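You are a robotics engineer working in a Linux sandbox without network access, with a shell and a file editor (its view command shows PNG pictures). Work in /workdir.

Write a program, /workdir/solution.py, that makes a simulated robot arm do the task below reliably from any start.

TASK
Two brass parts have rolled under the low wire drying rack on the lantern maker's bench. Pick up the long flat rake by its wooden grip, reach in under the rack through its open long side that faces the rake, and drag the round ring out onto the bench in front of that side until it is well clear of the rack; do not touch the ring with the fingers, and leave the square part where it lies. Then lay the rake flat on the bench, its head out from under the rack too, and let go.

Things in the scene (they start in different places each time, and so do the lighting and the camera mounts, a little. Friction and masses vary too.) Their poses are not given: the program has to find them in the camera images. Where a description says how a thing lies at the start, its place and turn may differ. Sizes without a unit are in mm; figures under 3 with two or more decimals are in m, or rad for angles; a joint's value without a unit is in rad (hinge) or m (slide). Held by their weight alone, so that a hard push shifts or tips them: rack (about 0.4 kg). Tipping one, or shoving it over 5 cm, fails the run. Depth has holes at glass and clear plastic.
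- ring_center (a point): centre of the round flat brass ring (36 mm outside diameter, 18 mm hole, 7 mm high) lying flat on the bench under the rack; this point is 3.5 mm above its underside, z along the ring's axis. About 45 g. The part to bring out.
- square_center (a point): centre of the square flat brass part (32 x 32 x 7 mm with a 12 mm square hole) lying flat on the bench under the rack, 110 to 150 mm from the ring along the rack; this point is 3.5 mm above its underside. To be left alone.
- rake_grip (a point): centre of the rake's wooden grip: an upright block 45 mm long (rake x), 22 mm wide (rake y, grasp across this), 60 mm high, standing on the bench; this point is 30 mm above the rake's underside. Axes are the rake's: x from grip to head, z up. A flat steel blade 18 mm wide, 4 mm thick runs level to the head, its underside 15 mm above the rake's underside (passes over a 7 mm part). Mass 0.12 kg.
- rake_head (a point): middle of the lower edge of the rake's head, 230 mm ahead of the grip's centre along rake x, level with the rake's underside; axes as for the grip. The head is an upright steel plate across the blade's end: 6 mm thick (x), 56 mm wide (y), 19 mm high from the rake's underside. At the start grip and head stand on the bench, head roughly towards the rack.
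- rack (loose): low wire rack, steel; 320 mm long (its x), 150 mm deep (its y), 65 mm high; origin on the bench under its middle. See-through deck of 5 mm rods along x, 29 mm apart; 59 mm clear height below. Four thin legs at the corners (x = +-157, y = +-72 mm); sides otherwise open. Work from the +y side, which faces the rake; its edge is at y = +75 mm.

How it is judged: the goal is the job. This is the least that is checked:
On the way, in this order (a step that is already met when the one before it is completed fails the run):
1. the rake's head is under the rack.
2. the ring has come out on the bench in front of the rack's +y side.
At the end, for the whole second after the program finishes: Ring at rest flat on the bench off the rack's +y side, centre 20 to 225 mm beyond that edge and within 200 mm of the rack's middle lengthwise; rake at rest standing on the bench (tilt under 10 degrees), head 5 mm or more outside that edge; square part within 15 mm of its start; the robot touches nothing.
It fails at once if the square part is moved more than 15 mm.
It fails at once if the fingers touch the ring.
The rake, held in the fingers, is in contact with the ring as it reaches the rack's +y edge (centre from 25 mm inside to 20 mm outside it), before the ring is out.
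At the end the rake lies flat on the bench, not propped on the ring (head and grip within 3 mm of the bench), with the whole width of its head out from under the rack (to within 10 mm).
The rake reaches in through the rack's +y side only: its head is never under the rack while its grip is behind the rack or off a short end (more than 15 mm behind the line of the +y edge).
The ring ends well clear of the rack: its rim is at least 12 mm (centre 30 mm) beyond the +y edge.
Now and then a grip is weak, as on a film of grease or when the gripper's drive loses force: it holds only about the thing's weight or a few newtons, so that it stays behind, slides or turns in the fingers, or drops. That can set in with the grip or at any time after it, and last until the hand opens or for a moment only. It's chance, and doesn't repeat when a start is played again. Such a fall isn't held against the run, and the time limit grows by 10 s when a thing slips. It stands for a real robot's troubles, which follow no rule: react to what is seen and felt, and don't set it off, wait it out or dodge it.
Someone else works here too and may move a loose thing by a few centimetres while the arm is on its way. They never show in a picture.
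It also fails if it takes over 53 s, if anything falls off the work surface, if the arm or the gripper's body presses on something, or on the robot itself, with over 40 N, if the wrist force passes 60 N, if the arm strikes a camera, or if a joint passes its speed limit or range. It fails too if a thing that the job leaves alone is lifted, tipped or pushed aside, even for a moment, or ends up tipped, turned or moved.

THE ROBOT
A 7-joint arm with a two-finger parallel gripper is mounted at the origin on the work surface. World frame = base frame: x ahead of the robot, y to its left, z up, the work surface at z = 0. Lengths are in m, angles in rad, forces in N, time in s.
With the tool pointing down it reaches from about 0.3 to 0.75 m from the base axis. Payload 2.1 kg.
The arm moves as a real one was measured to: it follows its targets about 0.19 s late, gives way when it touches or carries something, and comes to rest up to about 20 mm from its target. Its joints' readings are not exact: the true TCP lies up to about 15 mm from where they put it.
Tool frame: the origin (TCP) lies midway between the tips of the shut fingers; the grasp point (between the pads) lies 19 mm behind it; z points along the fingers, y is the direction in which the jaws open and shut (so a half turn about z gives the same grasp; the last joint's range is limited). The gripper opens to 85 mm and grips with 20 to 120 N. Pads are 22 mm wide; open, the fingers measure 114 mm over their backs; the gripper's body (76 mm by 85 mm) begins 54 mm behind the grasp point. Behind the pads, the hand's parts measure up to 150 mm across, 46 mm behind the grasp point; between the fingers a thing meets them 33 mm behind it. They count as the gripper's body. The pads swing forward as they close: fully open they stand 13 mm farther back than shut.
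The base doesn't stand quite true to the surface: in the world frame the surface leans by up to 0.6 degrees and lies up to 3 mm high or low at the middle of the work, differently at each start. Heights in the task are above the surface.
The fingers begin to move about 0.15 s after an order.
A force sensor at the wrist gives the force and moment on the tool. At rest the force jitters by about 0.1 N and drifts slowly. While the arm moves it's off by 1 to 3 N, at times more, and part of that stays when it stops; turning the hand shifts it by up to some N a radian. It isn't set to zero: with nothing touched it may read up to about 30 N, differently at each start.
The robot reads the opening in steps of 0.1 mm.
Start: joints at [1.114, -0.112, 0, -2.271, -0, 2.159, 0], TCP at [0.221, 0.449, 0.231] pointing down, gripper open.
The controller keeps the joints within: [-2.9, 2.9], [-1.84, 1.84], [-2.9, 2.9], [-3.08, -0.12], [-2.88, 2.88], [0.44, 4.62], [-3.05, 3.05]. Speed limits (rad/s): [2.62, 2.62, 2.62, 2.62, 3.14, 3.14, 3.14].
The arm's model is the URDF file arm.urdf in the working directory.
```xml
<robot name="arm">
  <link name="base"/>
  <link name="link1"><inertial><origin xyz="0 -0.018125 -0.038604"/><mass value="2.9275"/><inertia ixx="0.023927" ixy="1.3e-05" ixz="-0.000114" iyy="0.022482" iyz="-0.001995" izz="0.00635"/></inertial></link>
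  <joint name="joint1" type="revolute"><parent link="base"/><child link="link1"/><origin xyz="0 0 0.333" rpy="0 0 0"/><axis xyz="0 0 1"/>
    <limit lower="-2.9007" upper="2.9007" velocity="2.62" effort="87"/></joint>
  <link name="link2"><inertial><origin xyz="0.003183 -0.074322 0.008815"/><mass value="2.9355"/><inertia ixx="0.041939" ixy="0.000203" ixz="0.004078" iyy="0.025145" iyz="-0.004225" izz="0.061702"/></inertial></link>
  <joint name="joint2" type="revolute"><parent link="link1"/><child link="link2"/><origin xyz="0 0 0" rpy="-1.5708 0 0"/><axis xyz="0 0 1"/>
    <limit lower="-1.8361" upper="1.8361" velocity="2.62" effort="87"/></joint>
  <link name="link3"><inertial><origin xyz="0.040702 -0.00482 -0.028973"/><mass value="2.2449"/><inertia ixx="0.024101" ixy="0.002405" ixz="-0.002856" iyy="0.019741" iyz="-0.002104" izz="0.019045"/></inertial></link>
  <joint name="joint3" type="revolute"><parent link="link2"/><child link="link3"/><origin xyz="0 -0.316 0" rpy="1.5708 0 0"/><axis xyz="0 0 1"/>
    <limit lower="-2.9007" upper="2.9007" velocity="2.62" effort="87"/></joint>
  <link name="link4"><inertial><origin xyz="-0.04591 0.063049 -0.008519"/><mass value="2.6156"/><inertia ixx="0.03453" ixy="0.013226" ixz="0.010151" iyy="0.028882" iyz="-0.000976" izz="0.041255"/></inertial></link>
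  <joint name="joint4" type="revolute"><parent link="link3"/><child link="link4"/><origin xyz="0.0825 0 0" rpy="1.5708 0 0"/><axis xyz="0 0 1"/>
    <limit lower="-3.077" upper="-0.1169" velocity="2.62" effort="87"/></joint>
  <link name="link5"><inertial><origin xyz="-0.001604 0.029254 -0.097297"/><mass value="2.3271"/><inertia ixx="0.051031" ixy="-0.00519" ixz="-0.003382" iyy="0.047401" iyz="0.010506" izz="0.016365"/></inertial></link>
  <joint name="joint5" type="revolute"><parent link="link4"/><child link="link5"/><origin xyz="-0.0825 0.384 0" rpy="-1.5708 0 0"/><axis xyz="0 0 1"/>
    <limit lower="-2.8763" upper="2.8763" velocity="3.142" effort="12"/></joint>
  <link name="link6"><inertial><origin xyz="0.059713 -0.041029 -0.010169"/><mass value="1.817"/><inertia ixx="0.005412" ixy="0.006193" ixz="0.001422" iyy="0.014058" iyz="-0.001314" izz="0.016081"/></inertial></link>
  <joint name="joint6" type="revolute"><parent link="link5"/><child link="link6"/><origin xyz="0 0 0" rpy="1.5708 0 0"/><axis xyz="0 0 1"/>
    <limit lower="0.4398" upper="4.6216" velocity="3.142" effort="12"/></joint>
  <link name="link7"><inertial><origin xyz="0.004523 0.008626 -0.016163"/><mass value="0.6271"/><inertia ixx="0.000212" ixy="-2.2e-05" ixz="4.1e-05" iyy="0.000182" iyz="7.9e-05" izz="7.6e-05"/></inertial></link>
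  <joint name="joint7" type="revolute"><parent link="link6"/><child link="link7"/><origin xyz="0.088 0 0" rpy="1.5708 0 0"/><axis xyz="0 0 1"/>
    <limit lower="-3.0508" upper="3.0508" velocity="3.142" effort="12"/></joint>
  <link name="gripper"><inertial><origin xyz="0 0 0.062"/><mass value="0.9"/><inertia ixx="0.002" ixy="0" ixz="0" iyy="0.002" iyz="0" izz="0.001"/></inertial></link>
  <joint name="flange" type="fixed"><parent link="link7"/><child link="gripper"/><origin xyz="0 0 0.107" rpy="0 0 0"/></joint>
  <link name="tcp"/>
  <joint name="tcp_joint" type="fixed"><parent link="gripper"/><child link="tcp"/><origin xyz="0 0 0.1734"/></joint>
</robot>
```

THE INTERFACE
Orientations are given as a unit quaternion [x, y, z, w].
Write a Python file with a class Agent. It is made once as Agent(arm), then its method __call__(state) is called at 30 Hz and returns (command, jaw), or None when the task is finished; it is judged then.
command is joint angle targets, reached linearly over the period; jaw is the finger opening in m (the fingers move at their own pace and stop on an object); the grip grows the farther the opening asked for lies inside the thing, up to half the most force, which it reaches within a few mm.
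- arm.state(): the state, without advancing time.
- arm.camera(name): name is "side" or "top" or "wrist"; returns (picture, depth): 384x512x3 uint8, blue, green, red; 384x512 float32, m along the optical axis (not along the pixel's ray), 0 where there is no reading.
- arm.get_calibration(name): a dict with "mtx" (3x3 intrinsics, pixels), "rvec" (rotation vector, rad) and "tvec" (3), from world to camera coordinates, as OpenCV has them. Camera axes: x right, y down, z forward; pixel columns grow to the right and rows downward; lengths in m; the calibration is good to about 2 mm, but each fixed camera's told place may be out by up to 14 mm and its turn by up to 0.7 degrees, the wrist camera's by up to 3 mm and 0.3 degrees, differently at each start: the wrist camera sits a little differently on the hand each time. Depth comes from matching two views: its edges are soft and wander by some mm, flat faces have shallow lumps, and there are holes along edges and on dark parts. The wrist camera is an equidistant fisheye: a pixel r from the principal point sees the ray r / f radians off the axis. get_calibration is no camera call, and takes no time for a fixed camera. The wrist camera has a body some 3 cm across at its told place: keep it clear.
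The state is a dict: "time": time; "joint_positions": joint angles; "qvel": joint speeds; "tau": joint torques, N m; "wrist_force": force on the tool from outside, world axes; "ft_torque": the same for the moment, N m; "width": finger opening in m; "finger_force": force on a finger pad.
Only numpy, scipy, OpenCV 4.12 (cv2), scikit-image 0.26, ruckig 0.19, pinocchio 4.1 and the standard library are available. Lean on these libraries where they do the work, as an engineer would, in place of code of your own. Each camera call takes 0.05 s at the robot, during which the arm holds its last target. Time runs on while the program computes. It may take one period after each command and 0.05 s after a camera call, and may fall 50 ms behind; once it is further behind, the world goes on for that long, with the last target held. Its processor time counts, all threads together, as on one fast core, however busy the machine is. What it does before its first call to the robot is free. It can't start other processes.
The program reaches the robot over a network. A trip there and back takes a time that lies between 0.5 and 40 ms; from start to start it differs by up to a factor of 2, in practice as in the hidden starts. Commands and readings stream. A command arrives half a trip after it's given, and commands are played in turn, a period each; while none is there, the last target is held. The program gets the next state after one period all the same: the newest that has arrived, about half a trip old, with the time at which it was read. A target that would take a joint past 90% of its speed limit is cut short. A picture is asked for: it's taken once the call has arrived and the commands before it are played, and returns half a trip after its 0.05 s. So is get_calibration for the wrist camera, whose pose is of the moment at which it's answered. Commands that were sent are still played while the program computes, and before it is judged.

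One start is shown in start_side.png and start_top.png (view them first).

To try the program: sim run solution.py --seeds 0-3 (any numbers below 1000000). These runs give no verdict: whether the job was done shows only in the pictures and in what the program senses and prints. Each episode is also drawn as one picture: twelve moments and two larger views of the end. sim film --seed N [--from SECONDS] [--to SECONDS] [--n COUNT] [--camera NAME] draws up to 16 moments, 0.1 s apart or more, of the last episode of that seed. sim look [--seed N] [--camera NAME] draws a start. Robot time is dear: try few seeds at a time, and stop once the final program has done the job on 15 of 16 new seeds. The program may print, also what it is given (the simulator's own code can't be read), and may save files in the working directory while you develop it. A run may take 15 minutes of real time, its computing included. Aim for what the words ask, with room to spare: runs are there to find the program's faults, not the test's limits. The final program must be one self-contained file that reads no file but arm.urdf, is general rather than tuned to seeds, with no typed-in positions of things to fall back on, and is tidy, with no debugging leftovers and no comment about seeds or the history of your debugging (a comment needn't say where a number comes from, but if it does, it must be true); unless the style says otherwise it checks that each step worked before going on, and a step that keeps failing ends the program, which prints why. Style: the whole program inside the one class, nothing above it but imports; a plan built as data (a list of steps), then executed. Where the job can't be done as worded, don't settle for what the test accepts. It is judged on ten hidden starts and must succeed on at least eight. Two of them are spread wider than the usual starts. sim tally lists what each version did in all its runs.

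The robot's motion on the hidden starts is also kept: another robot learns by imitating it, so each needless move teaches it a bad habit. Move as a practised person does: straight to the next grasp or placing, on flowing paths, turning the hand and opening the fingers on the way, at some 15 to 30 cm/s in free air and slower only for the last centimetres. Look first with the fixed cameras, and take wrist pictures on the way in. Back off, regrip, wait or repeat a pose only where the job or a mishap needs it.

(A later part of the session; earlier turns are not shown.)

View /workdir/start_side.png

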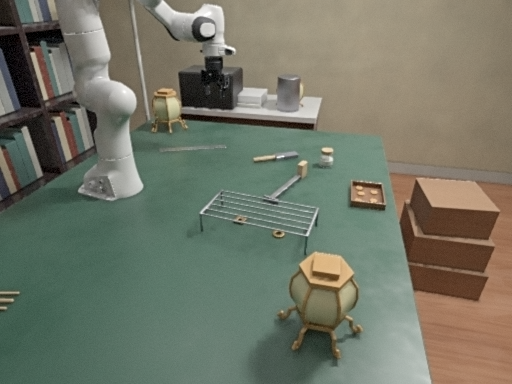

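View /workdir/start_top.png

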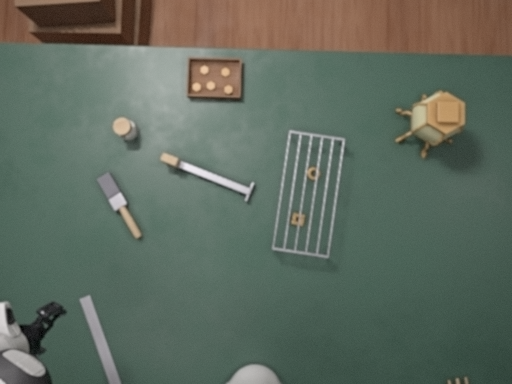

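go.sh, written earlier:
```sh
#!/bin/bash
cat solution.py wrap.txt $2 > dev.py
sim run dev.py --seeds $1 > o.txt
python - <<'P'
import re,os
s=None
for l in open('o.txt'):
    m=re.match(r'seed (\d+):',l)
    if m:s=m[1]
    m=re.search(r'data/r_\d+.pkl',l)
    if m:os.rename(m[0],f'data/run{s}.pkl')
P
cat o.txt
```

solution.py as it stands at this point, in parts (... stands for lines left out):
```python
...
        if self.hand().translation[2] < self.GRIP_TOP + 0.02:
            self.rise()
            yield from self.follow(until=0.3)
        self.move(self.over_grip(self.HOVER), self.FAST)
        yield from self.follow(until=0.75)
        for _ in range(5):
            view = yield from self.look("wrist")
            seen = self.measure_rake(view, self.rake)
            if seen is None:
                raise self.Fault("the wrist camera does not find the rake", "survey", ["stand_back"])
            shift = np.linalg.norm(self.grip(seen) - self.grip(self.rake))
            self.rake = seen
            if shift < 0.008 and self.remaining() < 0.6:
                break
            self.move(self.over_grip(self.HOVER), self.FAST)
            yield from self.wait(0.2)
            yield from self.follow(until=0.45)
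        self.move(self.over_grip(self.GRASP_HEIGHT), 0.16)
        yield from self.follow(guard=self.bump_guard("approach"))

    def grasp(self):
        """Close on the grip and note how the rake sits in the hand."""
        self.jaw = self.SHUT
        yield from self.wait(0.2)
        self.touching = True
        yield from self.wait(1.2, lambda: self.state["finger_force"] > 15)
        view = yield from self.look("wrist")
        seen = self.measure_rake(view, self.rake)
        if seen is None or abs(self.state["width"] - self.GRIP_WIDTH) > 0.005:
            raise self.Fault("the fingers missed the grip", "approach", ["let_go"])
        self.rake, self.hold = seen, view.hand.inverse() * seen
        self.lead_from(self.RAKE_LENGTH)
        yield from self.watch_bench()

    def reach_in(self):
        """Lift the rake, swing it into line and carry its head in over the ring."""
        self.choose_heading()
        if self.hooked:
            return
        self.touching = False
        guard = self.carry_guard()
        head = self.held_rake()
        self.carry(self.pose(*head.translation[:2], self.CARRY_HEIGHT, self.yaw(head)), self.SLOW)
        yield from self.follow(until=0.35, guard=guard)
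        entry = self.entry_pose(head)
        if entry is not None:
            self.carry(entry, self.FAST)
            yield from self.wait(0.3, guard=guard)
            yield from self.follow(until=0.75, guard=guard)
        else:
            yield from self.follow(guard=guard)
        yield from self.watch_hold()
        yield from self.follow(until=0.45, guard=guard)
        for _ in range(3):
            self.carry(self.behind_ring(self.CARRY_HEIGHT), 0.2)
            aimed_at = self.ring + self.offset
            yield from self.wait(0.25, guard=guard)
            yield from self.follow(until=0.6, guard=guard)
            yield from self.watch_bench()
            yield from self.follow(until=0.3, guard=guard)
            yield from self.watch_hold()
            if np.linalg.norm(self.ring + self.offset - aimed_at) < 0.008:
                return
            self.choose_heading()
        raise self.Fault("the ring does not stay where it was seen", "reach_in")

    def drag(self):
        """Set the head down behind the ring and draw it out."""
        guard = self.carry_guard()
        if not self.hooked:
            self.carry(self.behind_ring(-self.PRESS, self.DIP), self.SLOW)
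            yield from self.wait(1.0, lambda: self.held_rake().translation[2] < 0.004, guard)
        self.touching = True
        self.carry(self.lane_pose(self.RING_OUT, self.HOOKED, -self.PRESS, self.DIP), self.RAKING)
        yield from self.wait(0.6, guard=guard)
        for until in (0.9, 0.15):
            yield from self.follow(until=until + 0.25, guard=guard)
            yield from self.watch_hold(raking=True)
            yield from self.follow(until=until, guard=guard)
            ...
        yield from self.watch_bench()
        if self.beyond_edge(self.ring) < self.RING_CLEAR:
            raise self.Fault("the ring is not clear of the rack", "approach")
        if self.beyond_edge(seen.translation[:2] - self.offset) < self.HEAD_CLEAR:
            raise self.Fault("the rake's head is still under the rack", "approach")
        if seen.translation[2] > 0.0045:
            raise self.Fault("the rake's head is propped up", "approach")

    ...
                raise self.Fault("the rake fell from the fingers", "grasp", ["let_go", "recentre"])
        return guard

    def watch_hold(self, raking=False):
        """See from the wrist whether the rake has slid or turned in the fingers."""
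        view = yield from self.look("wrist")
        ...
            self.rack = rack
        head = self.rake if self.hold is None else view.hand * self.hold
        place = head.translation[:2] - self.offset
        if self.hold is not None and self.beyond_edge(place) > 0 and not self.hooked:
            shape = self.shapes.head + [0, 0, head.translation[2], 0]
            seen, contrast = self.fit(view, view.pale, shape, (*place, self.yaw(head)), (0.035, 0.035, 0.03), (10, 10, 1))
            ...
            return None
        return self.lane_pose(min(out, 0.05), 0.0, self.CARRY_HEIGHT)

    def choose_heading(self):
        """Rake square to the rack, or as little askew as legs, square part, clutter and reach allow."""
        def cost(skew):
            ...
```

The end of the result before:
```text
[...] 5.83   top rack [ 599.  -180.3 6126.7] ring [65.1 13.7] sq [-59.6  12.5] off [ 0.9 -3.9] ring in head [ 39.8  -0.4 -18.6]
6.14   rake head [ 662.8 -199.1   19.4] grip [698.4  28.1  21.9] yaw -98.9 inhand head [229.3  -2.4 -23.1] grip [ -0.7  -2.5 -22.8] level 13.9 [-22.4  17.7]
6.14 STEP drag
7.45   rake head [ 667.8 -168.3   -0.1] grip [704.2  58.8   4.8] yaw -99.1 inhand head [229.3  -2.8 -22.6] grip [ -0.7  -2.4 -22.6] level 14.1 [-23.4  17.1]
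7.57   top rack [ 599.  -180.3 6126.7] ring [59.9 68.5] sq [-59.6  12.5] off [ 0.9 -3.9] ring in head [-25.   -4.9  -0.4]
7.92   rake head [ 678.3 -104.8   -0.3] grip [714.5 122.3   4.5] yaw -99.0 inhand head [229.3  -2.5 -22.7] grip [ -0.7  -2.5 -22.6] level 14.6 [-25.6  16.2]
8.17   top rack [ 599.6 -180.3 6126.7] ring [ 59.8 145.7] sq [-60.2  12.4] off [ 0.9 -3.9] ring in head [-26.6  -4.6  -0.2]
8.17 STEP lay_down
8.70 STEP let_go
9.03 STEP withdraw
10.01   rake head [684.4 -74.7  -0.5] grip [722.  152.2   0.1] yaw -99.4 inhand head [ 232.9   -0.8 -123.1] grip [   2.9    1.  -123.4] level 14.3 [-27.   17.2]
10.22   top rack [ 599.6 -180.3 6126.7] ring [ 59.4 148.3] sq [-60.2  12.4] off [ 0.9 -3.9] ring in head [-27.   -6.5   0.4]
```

View /workdir/pics/film_15_0.png

View /workdir/pics/a.png

View /workdir/pics/b.png

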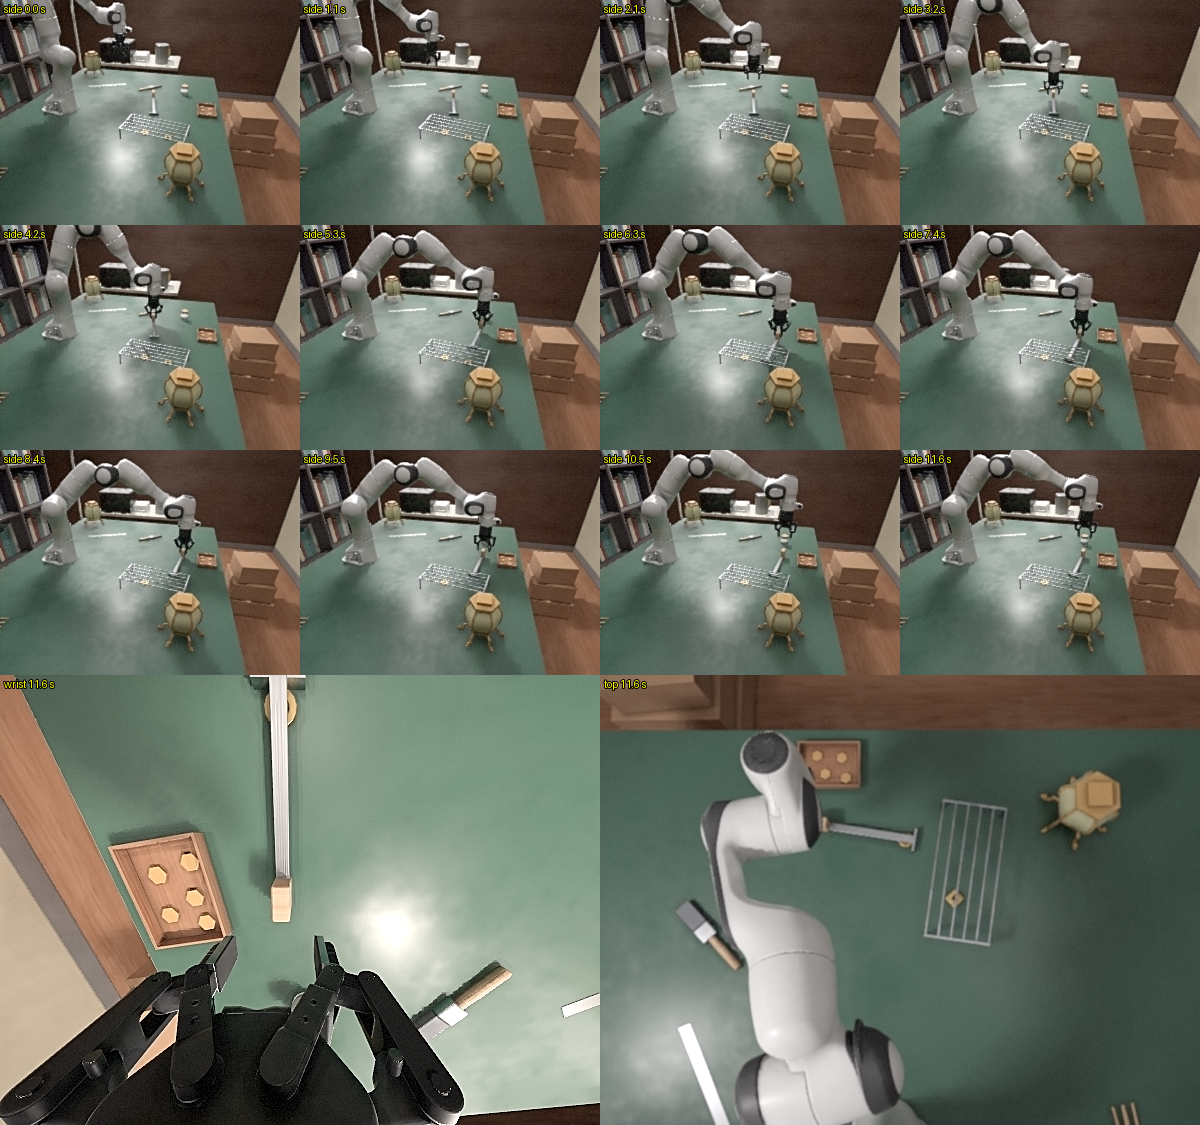

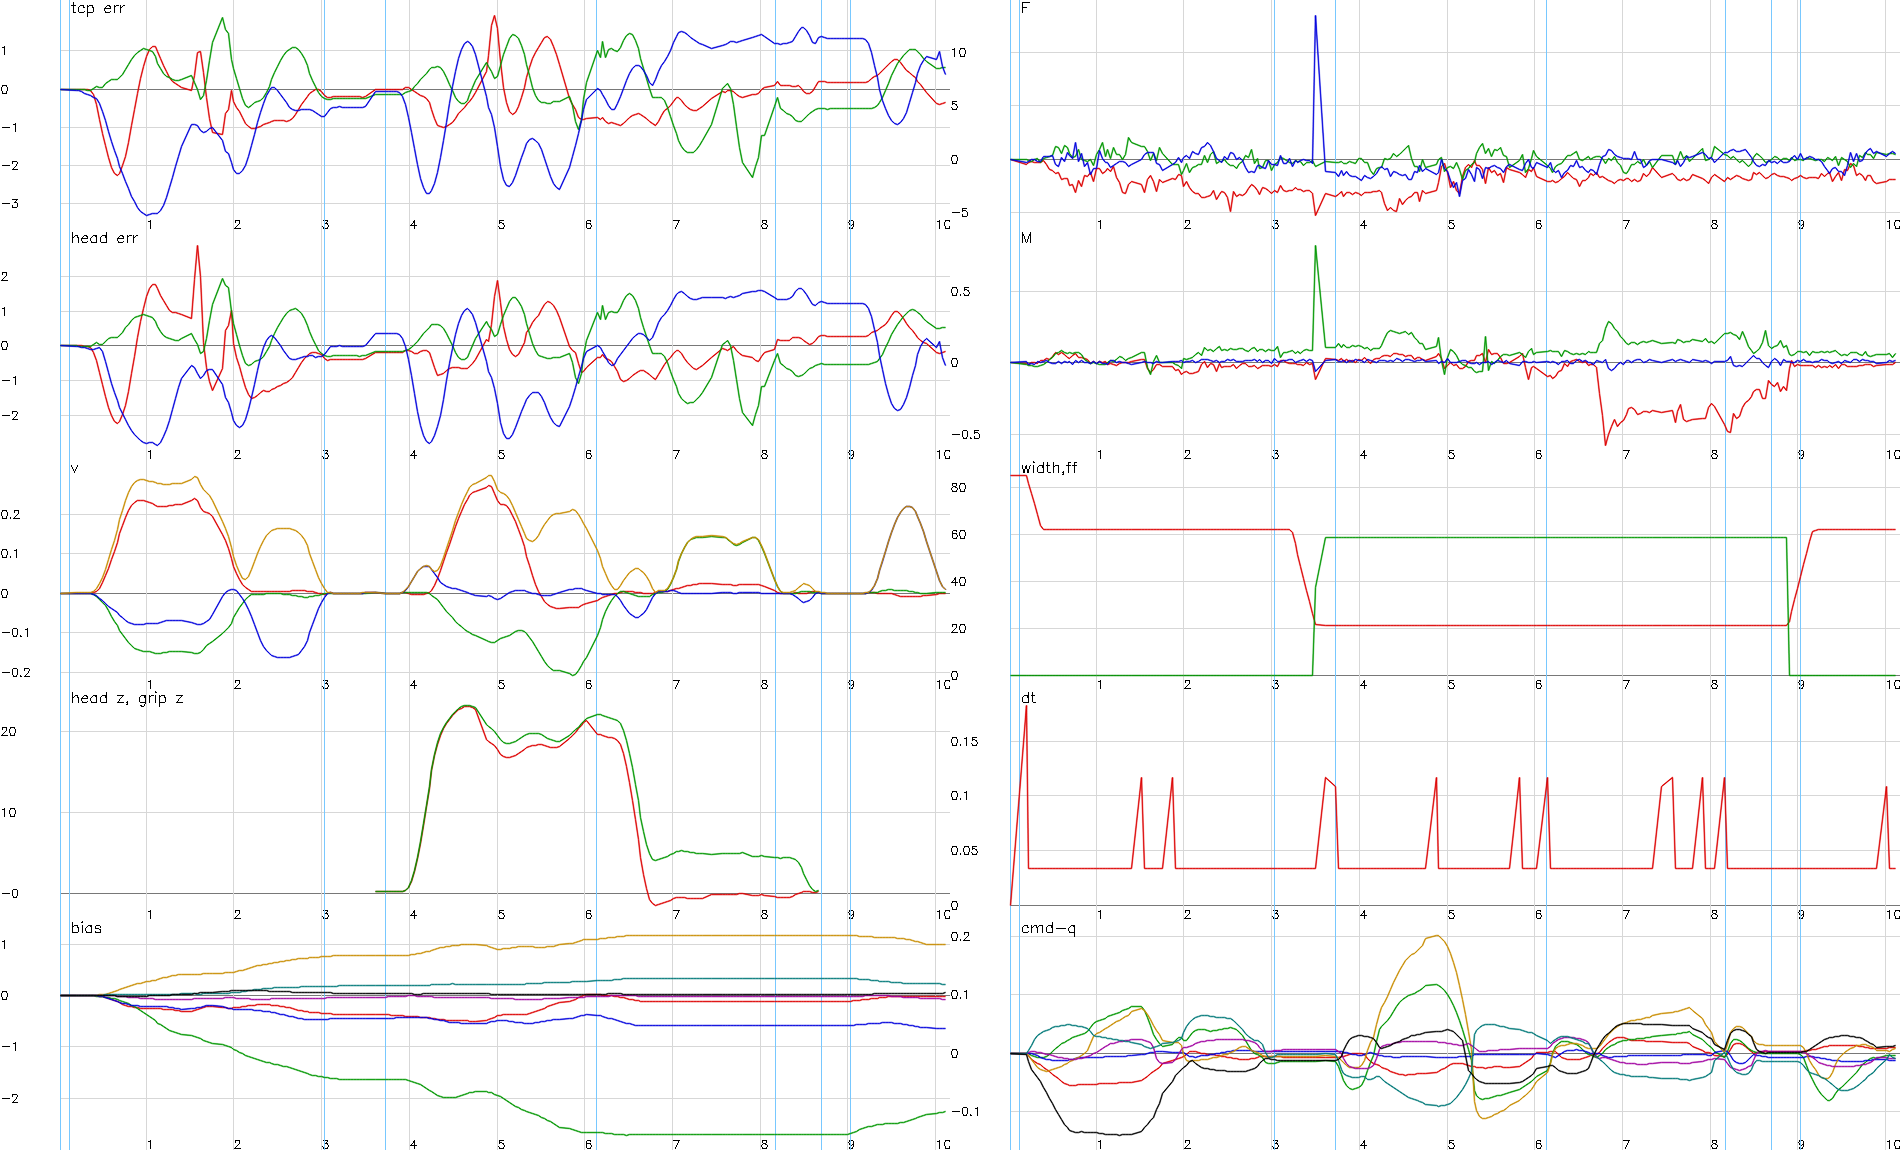

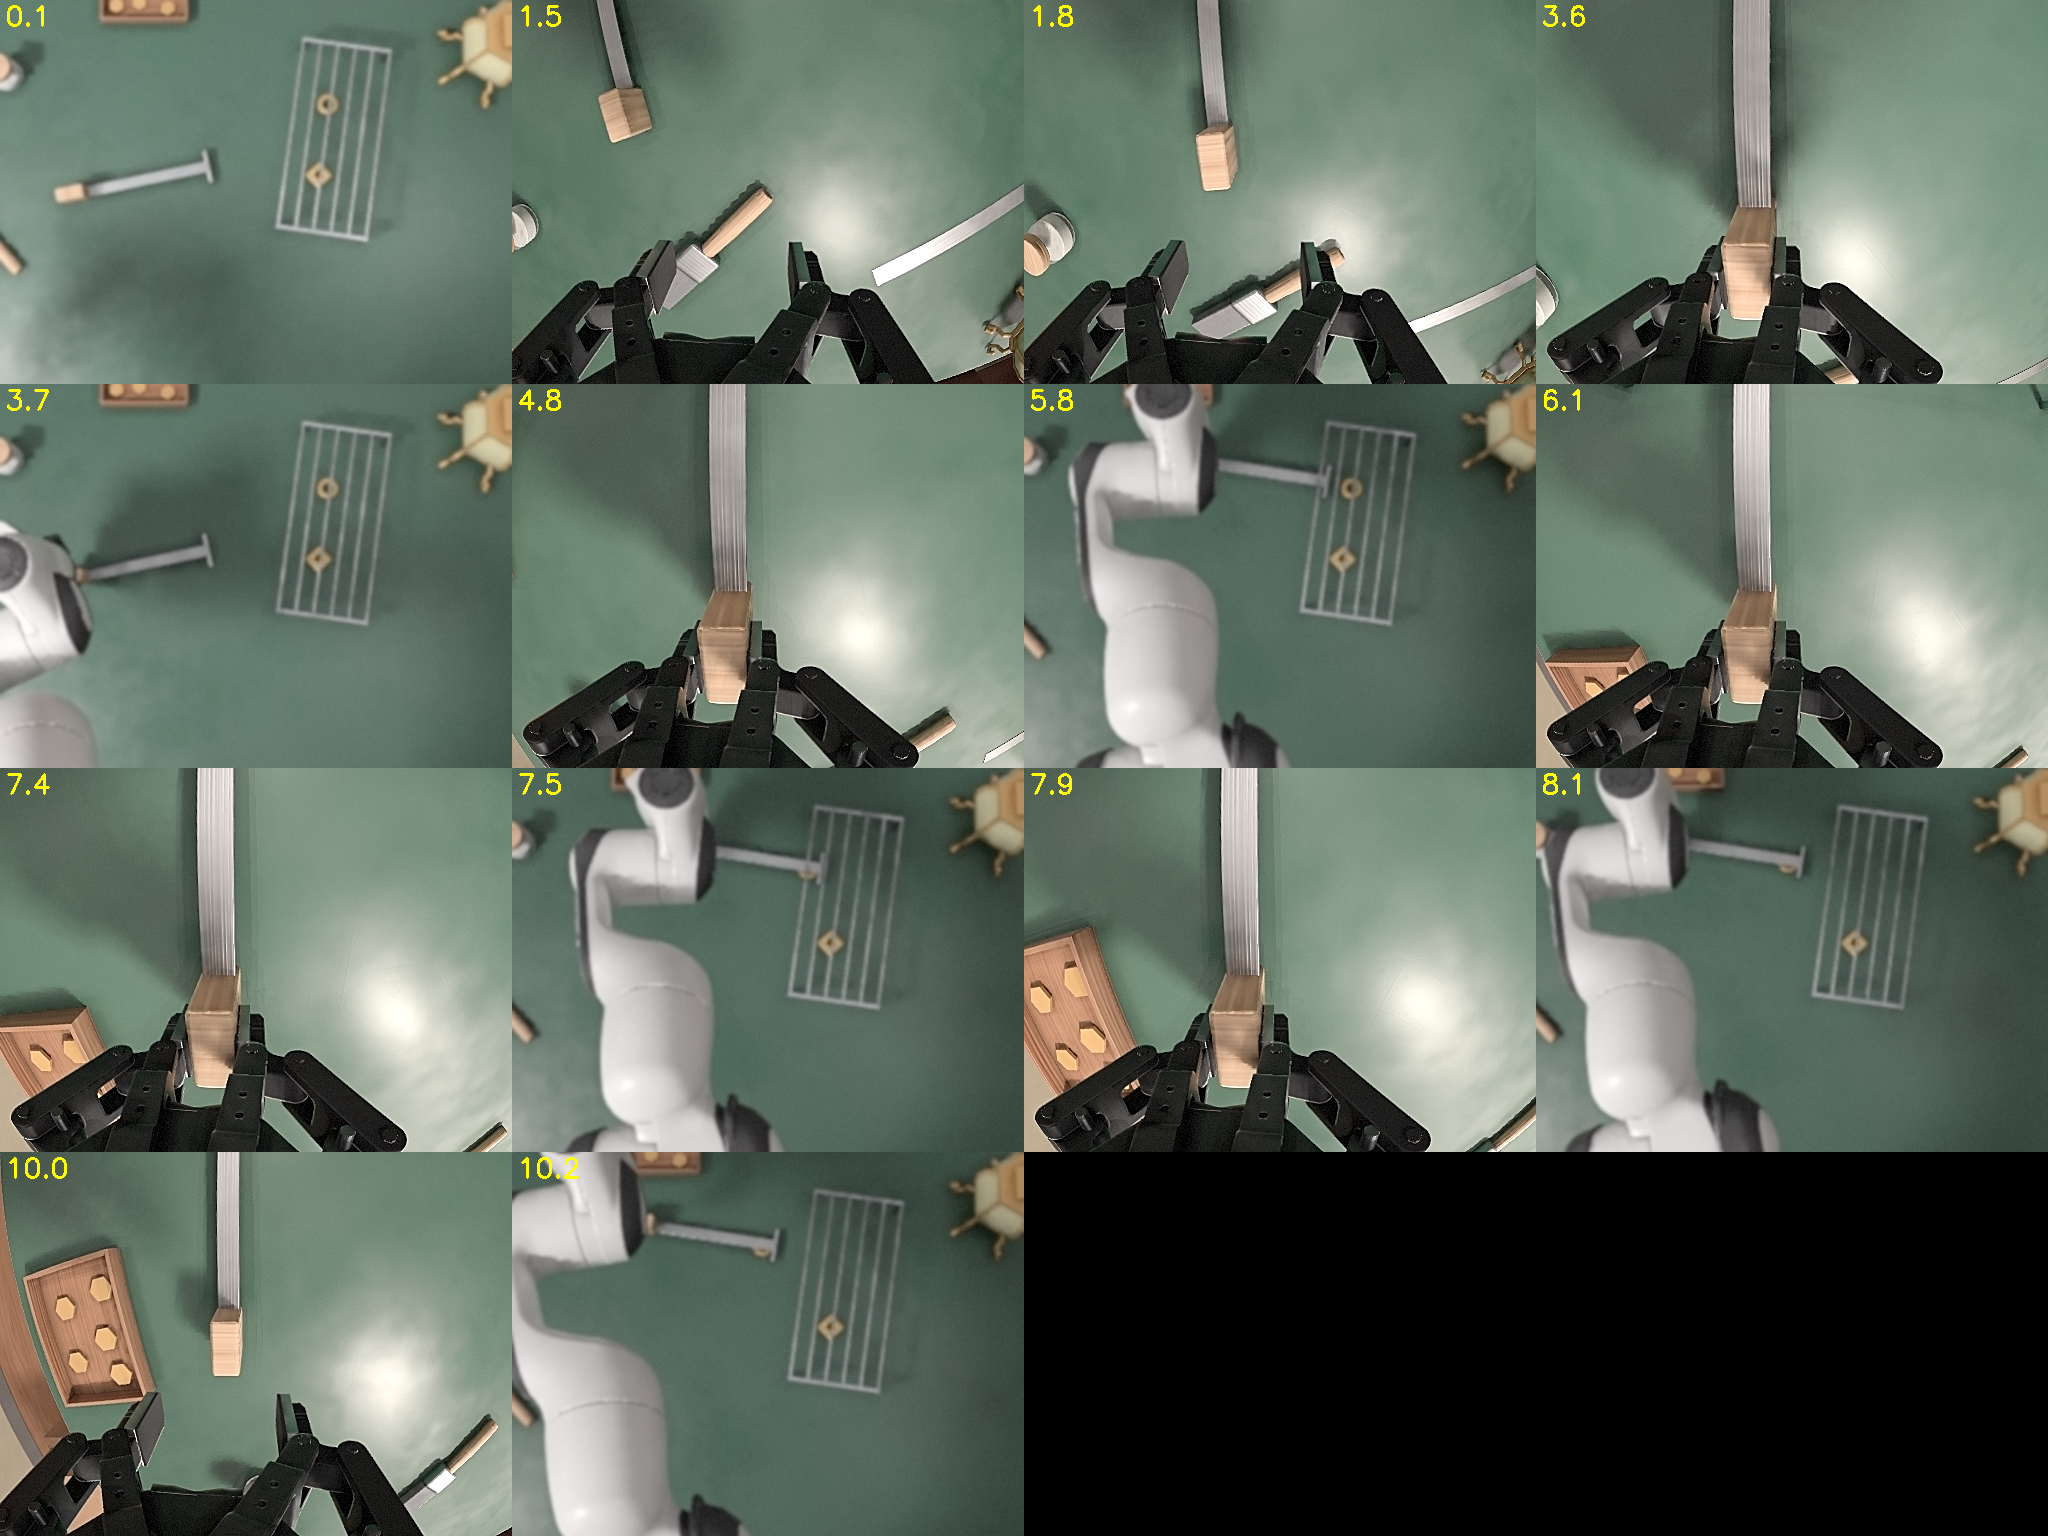

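```bash
cd /workdir; python - <<'E'
s=open('solution.py').read()
a=s.index("        self.move(self.over_grip(self.HOVER), self.FAST)\n        yield from self.follow(until=0.75)");b=s.index("    def drag(self)")
s=s[:a]+'''        self.move(self.over_grip(self.HOVER), self.FAST)
        yield from self.follow(until=0.8)
        yield from self.watch_rake()
        for _ in range(3):
            self.move(self.over_grip(self.HOVER), self.FAST)
            yield from self.follow(until=0.6)
            self.move(self.over_grip(self.GRASP_HEIGHT), 0.16)
            yield from self.wait(1.0, lambda: self.hand().translation[2] < self.HOVER + 0.005)
            if (yield from self.watch_rake()) < 0.012:
                self.move(self.over_grip(self.GRASP_HEIGHT), self.SLOW)
                yield from self.follow(until=0.15, guard=self.bump_guard("approach"))
                return
            yield from self.halt()
        raise self.Fault("the rake does not stay where it was seen", "approach")

    def grasp(self):
        """Close on the grip and note how the rake sits in the hand."""
        self.jaw = self.SHUT
        yield from self.wait(0.25)
        self.touching = True
        yield from self.watch_bench()
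        yield from self.wait(1.0, lambda: self.state["finger_force"] > 15)
        view = yield from self.look("wrist")
        seen = self.measure_rake(view, self.rake)
        if seen is None or abs(self.state["width"] - self.GRIP_WIDTH) > 0.005:
            raise self.Fault("the fingers missed the grip", "approach", ["let_go"])
        self.rake, self.hold = seen, view.hand.inverse() * seen
        self.lead_from(self.RAKE_LENGTH)

    def reach_in(self):
        """Lift the rake, swing it into line and carry its head in over the ring."""
        self.choose_heading()
        if self.hooked:
            return
        self.touching = False
        guard = self.carry_guard()
        head = self.held_rake()
        self.carry(self.pose(*head.translation[:2], self.CARRY_HEIGHT, self.yaw(head)), self.SLOW)
        yield from self.follow(until=0.35, guard=guard)
        entry = self.entry_pose(head)
        if entry is not None:
            self.carry(entry, self.FAST)
        yield from self.wait(0.35, guard=guard)
        yield from self.watch_hold()
        yield from self.follow(until=0.55, guard=guard)
        if self.remaining() > 0.4:
            yield from self.watch_bench()
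        for _ in range(3):
            self.carry(self.behind_ring(self.CARRY_HEIGHT), 0.2)
            aimed_at = self.ring + self.offset
            yield from self.wait(0.25, guard=guard)
            yield from self.follow(until=0.6, guard=guard)
            yield from self.watch_bench()
            yield from self.follow(until=0.3, guard=guard)
            yield from self.watch_hold()
            if np.linalg.norm(self.ring + self.offset - aimed_at) < 0.01:
                return
            self.choose_heading()
        raise self.Fault("the ring does not stay where it was seen", "reach_in")

'''+s[b:]
s=s.replace('''    def watch_hold(self''','''    def watch_rake(self):
        """Find the standing rake from the wrist; returns how far its grip is from where it was thought to be."""
        view = yield from self.look("wrist")
        seen = self.measure_rake(view, self.rake)
        if seen is None:
            raise self.Fault("the wrist camera does not find the rake", "survey", ["stand_back"])
        before, self.rake = self.rake, seen
        return np.linalg.norm(self.grip(seen) - self.grip(before)) + 0.05 * np.linalg.norm(
            pin.log3(before.rotation.T @ seen.rotation))

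    def watch_hold(self''')
s=s.replace("if self.hold is not None and self.beyond_edge(place) > 0 and not self.hooked:","if self.beyond_edge(place) > 0.01 and not self.hooked:")
s=s.replace('''        view = yield from self.look("wrist")
        seen = self.measure_rake(view, self.rake)
        yield from self.follow()
        if seen is None:
            raise self.Fault("the rake is not where it was laid", "survey", ["stand_back"])
        self.rake = seen
''','''        yield from self.watch_rake()
        yield from self.follow()
''').replace("self.beyond_edge(seen.translation[:2] - self.offset)","self.beyond_edge(self.rake.translation[:2] - self.offset)").replace("if seen.translation[2] > 0.0045","if self.rake.translation[2] > 0.0045")
s=s.replace('''        yield from self.wait(0.6, guard=guard)
        for until in (0.9, 0.15):
''','''        yield from self.wait(0.4, guard=guard)
        for until in (0.7, 0.15):
''')
open('solution.py','w').write(s)
s=open('wrap.txt').read()
s=s.replace("    def choose_heading","""    def fit(s,v,im,sh,*a):
        r=super().fit(v,im,sh,*a);s.cs=getattr(s,'cs',[])+[r[1]];return r
    def choose_heading""").replace("        yield from super().watch_bench()","        s.cs=[];yield from super().watch_bench()").replace("np.r_[s.ring+s.offset,0])*1e3)","np.r_[s.ring+s.offset,0])*1e3,'c',np.array(s.cs,float),s.part_contrast)")
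open('wrap.txt','w').write(s)
E
./go.sh 1-6; for i in 1 2 3 4 5 6; do echo == $i; python show.py $i; done
```

```text
seed 1: ran (11.85 s, 0.11 s of it while the program computed)
  peaks (forces smoothed over 0.04 s; joint_speed as a share of its limit): {'wrist_N': 4.01, 'joint_speed': 0.32}
  printed:
    Done: the ring is 69 mm clear of the rack's edge.
    data/r_835659759882.pkl t=10.5
seed 2: ran (12.02 s, 0.16 s of it while the program computed)
  peaks (forces smoothed over 0.04 s; joint_speed as a share of its limit): {'wrist_N': 2.68, 'joint_speed': 0.48}; upsets: ['rake was moved 19 mm at 1.6 s']
  printed:
    Done: the ring is 68 mm clear of the rack's edge.
    data/r_842739269015.pkl t=10.6
seed 3: ran (15.17 s, 0.17 s of it while the program computed)
  peaks (forces smoothed over 0.04 s; joint_speed as a share of its limit): {'wrist_N': 6.61, 'joint_speed': 0.38}; upsets: ['rake was moved 25 mm at 0.9 s']
  printed:
    6.6 s, drag: the rake is out of sight
    9.1 s, drag: the rake is out of sight
    Done: the ring is 67 mm clear of the rack's edge.
    data/r_842719664401.pkl t=13.7
seed 4: ran (11.15 s, 0.16 s of it while the program computed)
  peaks (forces smoothed over 0.04 s; joint_speed as a share of its limit): {'wrist_N': 3.99, 'joint_speed': 0.42}
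  printed:
    Done: the ring is 69 mm clear of the rack's edge.
    data/r_835151059398.pkl t=9.7
seed 5: ran (11.02 s, 0.06 s of it while the program computed)
  peaks (forces smoothed over 0.04 s; joint_speed as a share of its limit): {'wrist_N': 4.04, 'joint_speed': 0.29}
  printed:
    Done: the ring is 66 mm clear of the rack's edge.
    data/r_848923566939.pkl t=9.6
seed 6: ran (21.22 s, 0.27 s of it while the program computed)
  peaks (forces smoothed over 0.04 s; joint_speed as a share of its limit): {'wrist_N': 3.08, 'joint_speed': 0.28}
  printed:
    2.4 s, approach: the wrist camera does not find the rake
    8.2 s, approach: the wrist camera does not find the rake
    13.9 s, approach: the wrist camera does not find the rake
    19.6 s, approach: the wrist camera does not find the rake
    Giving up: approach did not work (the wrist camera does not find the rake).
    data/r_853843296917.pkl t=19.9
seed 1 drawn, picture: /workdir/pics/film_21_1.png
seed 2 drawn, picture: /workdir/pics/film_21_2.png
seed 3 drawn, picture: /workdir/pics/film_21_3.png
seed 4 drawn, picture: /workdir/pics/film_21_4.png
seed 5 drawn, picture: /workdir/pics/film_21_5.png
seed 6 drawn, picture: /workdir/pics/film_21_6.png
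6 run
== 1
0.02 STEP survey
0.13 STEP approach
1.89   rake head [467.8 -61.5  -0.1] grip [602.3 125.1   0.1] yaw -125.8 inhand head [ 255.2  170.2 -152.6] grip [  25.5  180.6 -151.3] level 6.6 [-16.2   7.6]
2.34   rake head [464.7 -64.6  -0.1] grip [601.5 120.3  -0.2] yaw -126.5 inhand head [ 243.    54.  -128.3] grip [  13.    58.  -129.3] level 6.0 [-14.8  14.4]
3.04 STEP grasp
3.42   top rack [ 575.3 -120.5  131.2] ring [ 65.4 -18.2] sq [-68.5  -6.8] off [0. 0.] ring in head [-53.1 181.8   0.1] c [10.2 47.5 41.2  4.2] 42.4
3.64   rake head [462.7 -63.4   0.3] grip [601.2 120.3   0.1] yaw -127.0 inhand head [230.2  -1.5 -20.9] grip [  0.2   0.6 -20.9] level 6.9 [-13.5  14.6]
3.64 STEP reach_in
3.64   skew 0.0
4.46   rake head [480.8 -54.7  20.6] grip [602.  140.8  20.6] yaw -121.8 inhand head [230.2  -1.1 -21. ] grip [  0.2   0.5 -21. ] level 7.3 [-14.4  14.8]
4.84   top rack [ 575.3 -120.5  131.2] ring [ 64.9 -18.1] sq [-68.5  -6.8] off [ 28.9 -24.5] ring in head [113.7 133.7 -20.4] c [ 9.7 14.6 44.5 39. ] 42.4
5.92   top rack [ 575.3 -120.5  131.2] ring [ 65.4 -18.2] sq [-68.5  -6.8] off [ 28.9 -24.5] ring in head [ 40.6  11.4 -21.6] c [ 9.6 46.3 40.9] 42.4
6.24   rake head [ 669.7 -171.2   21. ] grip [639.9  56.9  22. ] yaw -82.5 inhand head [230.1  -1.3 -20.9] grip [  0.1   0.4 -21. ] level 7.0 [-12.2  19.2]
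6.24 STEP drag
7.69   rake head [ 667.5 -120.5    0. ] grip [637.8 107.6   4.7] yaw -82.6 inhand head [230.2  -1.1 -20.3] grip [  0.2   0.4 -20.8] level 7.0 [-13.5  17.7]
7.94   top rack [ 575.3 -120.5  137.9] ring [63.7 69.1] sq [-68.6  -6.3] off [ 28.9 -24.5] ring in head [-18.6  -1.9  -0.6] c [ 9.4 43.8  0.8 16.4] 42.4
8.26   rake head [656.4 -42.5   0.3] grip [627.1 185.6   4.5] yaw -82.7 inhand head [230.2  -1.4 -20.3] grip [  0.2   0.5 -21. ] level 7.1 [-15.7  15. ]
8.51   top rack [ 575.3 -120.5  137.9] ring [ 64.  140.1] sq [-68.6  -6.3] off [ 28.9 -24.5] ring in head [-19.7  -2.3  -0.6] c [ 9.1 41.1 13.3 22.5] 42.4
8.51 STEP lay_down
9.01 STEP let_go
9.34 STEP withdraw
10.32   rake head [649.6 -16.3   0.1] grip [624.8 212.4  -0.4] yaw -83.8 inhand head [ 233.6   -4.6 -122. ] grip [   3.7    2.4 -123.3] level 7.3 [-17.   15.5]
10.54   top rack [ 575.3 -120.5  131.2] ring [ 64.5 143.5] sq [-68.5  -6.8] off [ 28.9 -24.5] ring in head [-21.9   2.2  -0.1] c [ 9.5 42.3 18.5] 42.4
== 2
0.02 STEP survey
0.12 STEP approach
1.52   rake head [635.2  22.8   4.1] grip [482.9 195.1  -1.4] yaw -48.5 inhand head [ 313.4  201.5 -151.8] grip [ 118.5   79.6 -160.3] level 6.2 [-23.1  -3.3]
2.03   rake head [627.3  -5.4  -0.7] grip [502.4 187.8   0.1] yaw -57.1 inhand head [ 266.4   10.9 -125.1] grip [  36.4   11.5 -126.6] level 5.5 [-22.6   3.5]
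2.58   rake head [623.5  -9.3   0.2] grip [505.5 188.1   0.1] yaw -59.1 inhand head [ 243.   -33.9 -105.2] grip [  17.3   10.3 -106.9] level 6.2 [-21.9   4.1]
3.48 STEP grasp
3.85   top rack [ 483.5 -316.6 6160.9] ring [60.1  2.4] sq [-61.6   4.9] off [-4.8 -8.3] ring in head [ 231.6 -237.2   -0.3] c [14.8 15.3 43.5 40.1  5.3] 38.5
4.06   rake head [625.8  -5.3   0.3] grip [500.1 187.4   0. ] yaw -56.9 inhand head [228.1   4.4 -21.8] grip [ -1.7  -5.  -21.4] level 6.4 [-21.1   3. ]
4.06 STEP reach_in
4.06   skew 0.0
4.87   rake head [617.7 -25.6  21.5] grip [507.  176.   21.7] yaw -61.2 inhand head [228.2   3.4 -21.6] grip [ -1.6  -4.7 -21.3] level 6.4 [-20.8   3.7]
5.34   top rack [ 484.2 -316.6 6160.9] ring [60.5  2.5] sq [-62.7   4.7] off [ -2.2 -11.4] ring in head [189.8 -55.9 -21.1] c [13.3 12.7 36.8 38.3] 38.5
6.18   top rack [ 484.8 -317.2 6160.9] ring [59.8  3. ] sq [-63.4   5.3] off [ -2.2 -11.4] ring in head [ 41.3   2.4 -21.4] c [10.8 34.9 30.2] 38.5
6.49   rake head [ 539.1 -348.5   20.1] grip [ 570.  -120.6   23.8] yaw -97.7 inhand head [228.1   2.5 -22.2] grip [ -1.8  -2.4 -21.1] level 5.0 [-11.6  14.4]
6.49 STEP drag
7.80   rake head [ 544.8 -318.8   -0.3] grip [572.1 -90.4   4.2] yaw -96.8 inhand head [228.2   2.4 -21.5] grip [ -1.7  -3.1 -21.1] level 5.3 [-12.6  13.3]
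8.04   top rack [ 484.2 -317.2 6160.9] ring [60.5 72. ] sq [-62.3   5.4] off [ -2.2 -11.4] ring in head [-20.9  -0.5   0.1] c [10.8 35.   6.1 11.1] 38.5
8.36   rake head [ 553.1 -241.5   -0.1] grip [582.1 -13.3   4.3] yaw -97.3 inhand head [228.3   1.7 -21.6] grip [ -1.7  -2.3 -21.2] level 5.8 [-15.3  11.1]
8.61   top rack [ 484.2 -317.2 6160.9] ring [ 65.1 139.6] sq [-62.8   5.3] off [ -2.2 -11.4] ring in head [-18.4   4.5   0. ] c [11.8 34.4  8.7 12.9] 38.5
8.61 STEP lay_down
9.11 STEP let_go
9.44 STEP withdraw
10.43   rake head [ 560.2 -215.6    0.1] grip [584.7  13.1  -0.3] yaw -96.1 inhand head [ 231.2    6.3 -122.9] grip [   1.4   -2.3 -123.9] level 5.8 [-16.4  11.9]
10.64   top rack [ 483.5 -317.2 6160.9] ring [ 64.8 143.2] sq [-62.3   5.9] off [ -2.2 -11.4] ring in head [-21.5   0.6  -0.1] c [11.1 37.2 13.7] 38.5
== 3
0.02 STEP survey
0.12 STEP approach
1.23   rake head [489.2 117.9   0.1] grip [459.2 345.9  -2.4] yaw -82.5 inhand head [ 234.9  186.3 -169.4] grip [  14.7  119.7 -171.4] level 3.7 [-36.7  -4.9]
1.77   rake head [486.  117.5  -4.7] grip [458.9 345.7   2.9] yaw -83.2 inhand head [ 225.    15.4 -122.9] grip [  -4.9   10.9 -116.2] level 3.6 [-37.9  -0.4]
2.34 STEP grasp
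2.73   top rack [ 439.5 -153.6   25.6] ring [ 69.7 -14.8] sq [-73.4  -6.4] off [13.6 11.4] ring in head [274.8   4.7  13.8] c [15.1 16.7 41.9 36.1  4.9] 36.4
2.93   rake head [477.7 114.5  -0.4] grip [460.2 343.9   0.1] yaw -85.6 inhand head [231.6  -7.9 -20.3] grip [  1.8   1.3 -19. ] level 6.1 [-35.5  -2.1]
2.93 STEP reach_in
2.93   skew 0.0
3.74   rake head [484.3  96.8  20.6] grip [465.  326.   21.7] yaw -85.2 inhand head [231.1  -5.8 -21. ] grip [  1.2  -0.6 -18.6] level 6.1 [-35.7  -1.3]
3.96   top rack [ 439.5 -153.6   25.6] ring [ 69.7 -14.8] sq [-73.4  -6.4] off [7.4 3.9] ring in head [215.7   2.8 -20.6] c [14.9 16.3 42.1 35.8] 36.4
4.94   top rack [ 439.5 -153.6   25.6] ring [ 69.7 -14.8] sq [-73.9  -5.9] off [7.4 3.9] ring in head [ 36.4  -3.2 -22. ] c [13.7 38.2 34.4] 36.4
5.22   rake head [ 523.1 -178.5   22. ] grip [507.2  50.9  22.5] yaw -86.0 inhand head [231.8  -0.4 -19.8] grip [  1.9  -4.6 -19.2] level 5.3 [-30.3   8.1]
5.22 STEP drag
6.64   rake None
6.91 STEP let_go
7.24 STEP recentre
7.35   rake head [ 504.7 -101.7   -1.3] grip [518.5 127.9   0.4] yaw -93.4 inhand head [233.2 -13.5 -19.9] grip [  3.7   2.1 -23.1] level 5.6 [-32.    6.1]
7.95 STEP grasp
8.32   top rack [ 439.5 -153.6   25.6] ring [79.3 76.3] sq [-73.9  -5.9] off [7.4 3.9] ring in head [-31.5  17.6   1. ] c [14.3 39.5  0.9 16.6] 36.4
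8.54   rake head [ 504.9 -101.2   -2.3] grip [519.  128.4   0.8] yaw -93.5 inhand head [229.9   0.1 -24.4] grip [ -0.   -0.  -21.5] level 5.7 [-31.9   5.6]
8.54 STEP reach_in
8.54   skew 0.0
8.54 STEP drag
9.09   rake None
9.36 STEP let_go
9.69 STEP recentre
9.81   rake head [524.8 -49.4  -0.4] grip [517.4 180.5  -0. ] yaw -88.2 inhand head [231.8   5.5 -22.2] grip [  1.9  -1.2 -23.2] level 6.0 [-33.1   4.5]
10.28 STEP grasp
10.65   top rack [ 439.5 -153.6   25.6] ring [ 87.3 128.4] sq [-73.9  -5.9] off [7.4 3.9] ring in head [-30.2   7.1   0.4] c [14.9 41.1 17.  17.1] 36.4
10.86   rake head [507.3 -49.1  -2.7] grip [519.5 180.5   0.7] yaw -93.0 inhand head [230.6 -17.4 -24.8] grip [  1.4   1.5 -22. ] level 6.0 [-32.9   4.1]
10.86 STEP reach_in
10.86   skew 0.0
10.86 STEP drag
11.41   rake head [527.4 -37.8  -0.8] grip [518.5 192.    0. ] yaw -87.8 inhand head [231.7  -9.7 -22.6] grip [  1.9  -1.5 -22.6] level 6.2 [-33.4   3.4]
11.53   top rack [ 438.9 -153.6   25.6] ring [ 82.9 135.9] sq [-72.8  -6.4] off [7.4 3.9] ring in head [-18.6  -7.1   0.7] c [15.  41.1 29.6 29.6] 36.4
11.64   rake head [542.2 -25.2  -1.5] grip [520.  203.8   1.7] yaw -84.5 inhand head [231.7  -4.7 -23.4] grip [  1.7  -2.9 -22.4] level 6.2 [-33.5   4.1]
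11.75   top rack [ 439.5 -153.6   25.6] ring [ 82.9 140.5] sq [-73.4  -6.4] off [7.4 3.9] ring in head [-18.8 -14.9   1.1] c [15.  41.5 33.8 33.8] 36.4
11.75 STEP lay_down
12.25 STEP let_go
12.58 STEP withdraw
13.56   rake head [555.7 -21.3  -2.9] grip [523.8 206.4   3.6] yaw -82.0 inhand head [ 231.5    9.  -126.1] grip [   1.7    1.9 -120.3] level 5.8 [-34.5   5.9]
13.78   top rack [ 439.5 -153.6   25.6] ring [ 84.  141.5] sq [-74.   -6.4] off [7.4 3.9] ring in head [-19.1 -26.1   2.4] c [14.8 40.7 39.8] 36.4
== 4
0.02 STEP survey
0.12 STEP approach
1.57   rake head [715.5 137.8  -0.4] grip [594.  333.1   0.1] yaw -58.1 inhand head [ 282.6  228.7 -151.8] grip [  69.8  141.3 -154.7] level 7.7 [-21.6   4.1]
2.02   rake head [712.9 130.6   0.2] grip [593.9 327.4  -0. ] yaw -58.9 inhand head [ 260.6   39.6 -123.7] grip [  31.2   24.1 -127.2] level 6.7 [-21.7  10.8]
2.66 STEP grasp
3.04   top rack [ 558.5 -101.7 6147.2] ring [72.5 -2.4] sq [-62.6  -5.3] off [20.1 -7.4] ring in head [ 183.1 -184.    -0.4] c [16.1 17.1 51.4 41.9  3.8] 44.1
3.26   rake head [711.3 131.4   0.3] grip [591.3 327.5   0.2] yaw -58.5 inhand head [228.6   0.2 -20.7] grip [ -1.4  -1.4 -20.2] level 7.5 [-20.8  11.3]
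3.26 STEP reach_in
3.26   skew 0.0
4.08   rake head [706.  116.4  19.8] grip [601.7 321.4  20.6] yaw -63.0 inhand head [228.8   1.1 -20.7] grip [ -1.2  -1.8 -20.3] level 7.8 [-21.7  12.3]
4.39   top rack [ 558.5 -101.7 6147.2] ring [72.5 -2.4] sq [-63.1  -5.4] off [ 21.4 -10.5] ring in head [175.9 -65.9 -20.3] c [16.  17.3 50.2 41.6] 44.1
5.27   top rack [ 558.5 -101.7 6147.2] ring [72.5 -2.4] sq [-63.1  -5.4] off [ 21.4 -10.5] ring in head [ 40.6  -0.7 -21.5] c [15.2 49.2 40.7] 44.1
5.58   rake head [ 648.6 -142.7   19.4] grip [679.3  85.3  22. ] yaw -97.7 inhand head [228.7   1.  -20.8] grip [ -1.3  -1.8 -20.2] level 7.9 [-15.7  21.5]
5.58 STEP drag
6.93   rake head [ 653.6 -105.5    0. ] grip [685.3 122.2   4.9] yaw -97.9 inhand head [228.8   0.7 -20.2] grip [ -1.1  -1.6 -20.2] level 7.9 [-16.9  20.7]
7.18   top rack [ 558.5 -101.7 6147.2] ring [78.7 68.7] sq [-63.1  -5.4] off [ 21.4 -10.5] ring in head [-17.1   6.3  -0.3] c [15.2 49.1  4.5  9.5] 44.1
7.46   rake head [663.6 -33.4   0.2] grip [695.8 194.3   4.6] yaw -98.0 inhand head [228.8   0.4 -20.1] grip [ -1.2  -1.4 -20.3] level 8.0 [-19.3  19.7]
7.74   top rack [ 558.5 -101.7 6147.2] ring [ 80.2 140.9] sq [-63.1  -5.4] off [ 21.4 -10.5] ring in head [-20.    8.   -0.4] c [15.5 49.1  6.9 16.4] 44.1
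7.74 STEP lay_down
8.24 STEP let_go
8.57 STEP withdraw
9.56   rake head [669.8  -2.4   0.4] grip [701.8 225.3  -0.4] yaw -98.0 inhand head [ 232.8    3.1 -122.3] grip [   2.8    1.3 -124.1] level 7.4 [-20.6  20.8]
9.78   top rack [ 558.5 -101.7 6147.2] ring [ 78.8 143.9] sq [-62.7  -4.8] off [ 21.4 -10.5] ring in head [-23.    4.5  -0.3] c [15.  48.7 15.7] 44.1
== 5
0.01 STEP survey
0.11 STEP approach
1.77   rake head [604.7 -53.7   0.8] grip [587.8 175.7  -0.6] yaw -85.8 inhand head [ 301.8  171.1 -152.2] grip [  75.5  129.7 -153.5] level 4.8 [-23.   -0.8]
2.23   rake head [599.4 -57.3   0. ] grip [586.1 172.3  -0.1] yaw -86.7 inhand head [ 250.    21.4 -126.9] grip [  20.1   18.2 -128.3] level 3.9 [-21.2   5.5]
2.87 STEP grasp
3.23   top rack [ 560.8 -214.3 6209.9] ring [-74.6  -7. ] sq [56.5 15.6] off [ 11.4 -10.1] ring in head [ 162.3 -111.8   -0.1] c [13.9 12.  39.8 33.   2.6] 40.3
3.43   rake head [597.5 -55.8   0.3] grip [583.7 173.8   0.4] yaw -86.6 inhand head [227.9  -1.1 -19.7] grip [ -2.1  -1.9 -19.1] level 5.5 [-20.7   4.9]
3.43 STEP reach_in
3.43   skew 0.0
4.23   rake head [577.8 -62.2  20.4] grip [570.9 167.7  21.3] yaw -88.3 inhand head [227.9  -1.2 -20.1] grip [ -2.1  -1.7 -18.9] level 5.3 [-21.    5.2]
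4.33   top rack [ 560.8 -214.3 6209.9] ring [-74.1  -6.9] sq [56.5 15.6] off [ 8.7 -9.6] ring in head [155.4 -67.5 -20.3] c [14.  12.3 37.8 33.6] 40.3
5.20   top rack [ 560.8 -214.9 6209.9] ring [-74.6  -6.8] sq [55.9 15.7] off [ 8.7 -9.6] ring in head [ 40.9  -1.8 -22. ] c [12.8 33.3 30.7] 40.3
5.51   rake head [ 494.  -242.    24.9] grip [510.8 -12.6  24.4] yaw -94.2 inhand head [228.   -1.4 -19.6] grip [ -2.   -1.5 -19.2] level 2.9 [-15.6   6.5]
5.51 STEP drag
6.91   rake head [ 497.4 -201.9    0.2] grip [514.4  27.4   5. ] yaw -94.2 inhand head [228.   -1.7 -18.8] grip [ -2.   -1.7 -19.1] level 3.2 [-15.8   5.5]
7.14   top rack [ 561.4 -214.3 6209.9] ring [-64.   66.9] sq [55.8 15.5] off [ 8.7 -9.6] ring in head [-18.1  10.1  -0.6] c [13.2 33.5  3.8 11.2] 40.3
7.44   rake head [ 503.5 -128.    -0. ] grip [519.7 101.4   4.5] yaw -94.0 inhand head [227.9  -1.  -19. ] grip [ -2.1  -2.  -19.1] level 4.0 [-17.9   3.2]
7.71   top rack [ 561.4 -214.3 6209.9] ring [-66.2 139.1] sq [55.3 15.5] off [ 8.7 -9.6] ring in head [-18.9   7.5  -0.3] c [13.9 35.7  6.8 13.8] 40.3
7.71 STEP lay_down
8.21 STEP let_go
8.54 STEP withdraw
9.51   rake head [506.6 -97.6  -0.1] grip [521.4 131.9   0.1] yaw -93.7 inhand head [ 230.7    2.1 -123.5] grip [   0.7   -0.2 -123.9] level 3.6 [-19.5   4.2]
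9.71   top rack [ 560.8 -214.3 6209.9] ring [-65.2 141.2] sq [56.5 15.6] off [ 8.7 -9.6] ring in head [-19.8   6.9   0.1] c [13.  32.8 17.1] 40.3
== 6
0.02 STEP survey
0.12 STEP approach
2.13   rake head [509.2 -65.5  -2.4] grip [648.5 117.5  -3.6] yaw -127.3 inhand head [ 234.5  136.8 -145.7] grip [   4.8  148.9 -146.1] level 10.6 [-17.6   9.7]
2.44   rake None
2.74 STEP stand_back
5.58 STEP survey
5.68 STEP approach
7.64   rake head [510.1 -64.1  -2.6] grip [650.2 118.3  -0.6] yaw -127.5 inhand head [ 232.2  139.5 -161.3] grip [   2.6  151.8 -158. ] level 10.7 [-18.1   8.9]
8.18   rake None
8.45 STEP stand_back
11.32 STEP survey
11.43 STEP approach
13.40   rake head [509.7 -64.2  -2. ] grip [649.7 118.3  -0.9] yaw -127.5 inhand head [ 232.4  139.3 -159.9] grip [   2.8  151.4 -156.8] level 10.7 [-18.2   9.1]
13.91   rake None
14.18 STEP stand_back
17.04 STEP survey
17.15 STEP approach
19.11   rake head [511.3 -64.   -4.7] grip [651.5 118.3   0.3] yaw -127.6 inhand head [ 232.7  138.7 -162.4] grip [   3.2  152.7 -155.3] level 10.7 [-18.    9.2]
19.62   rake None
```

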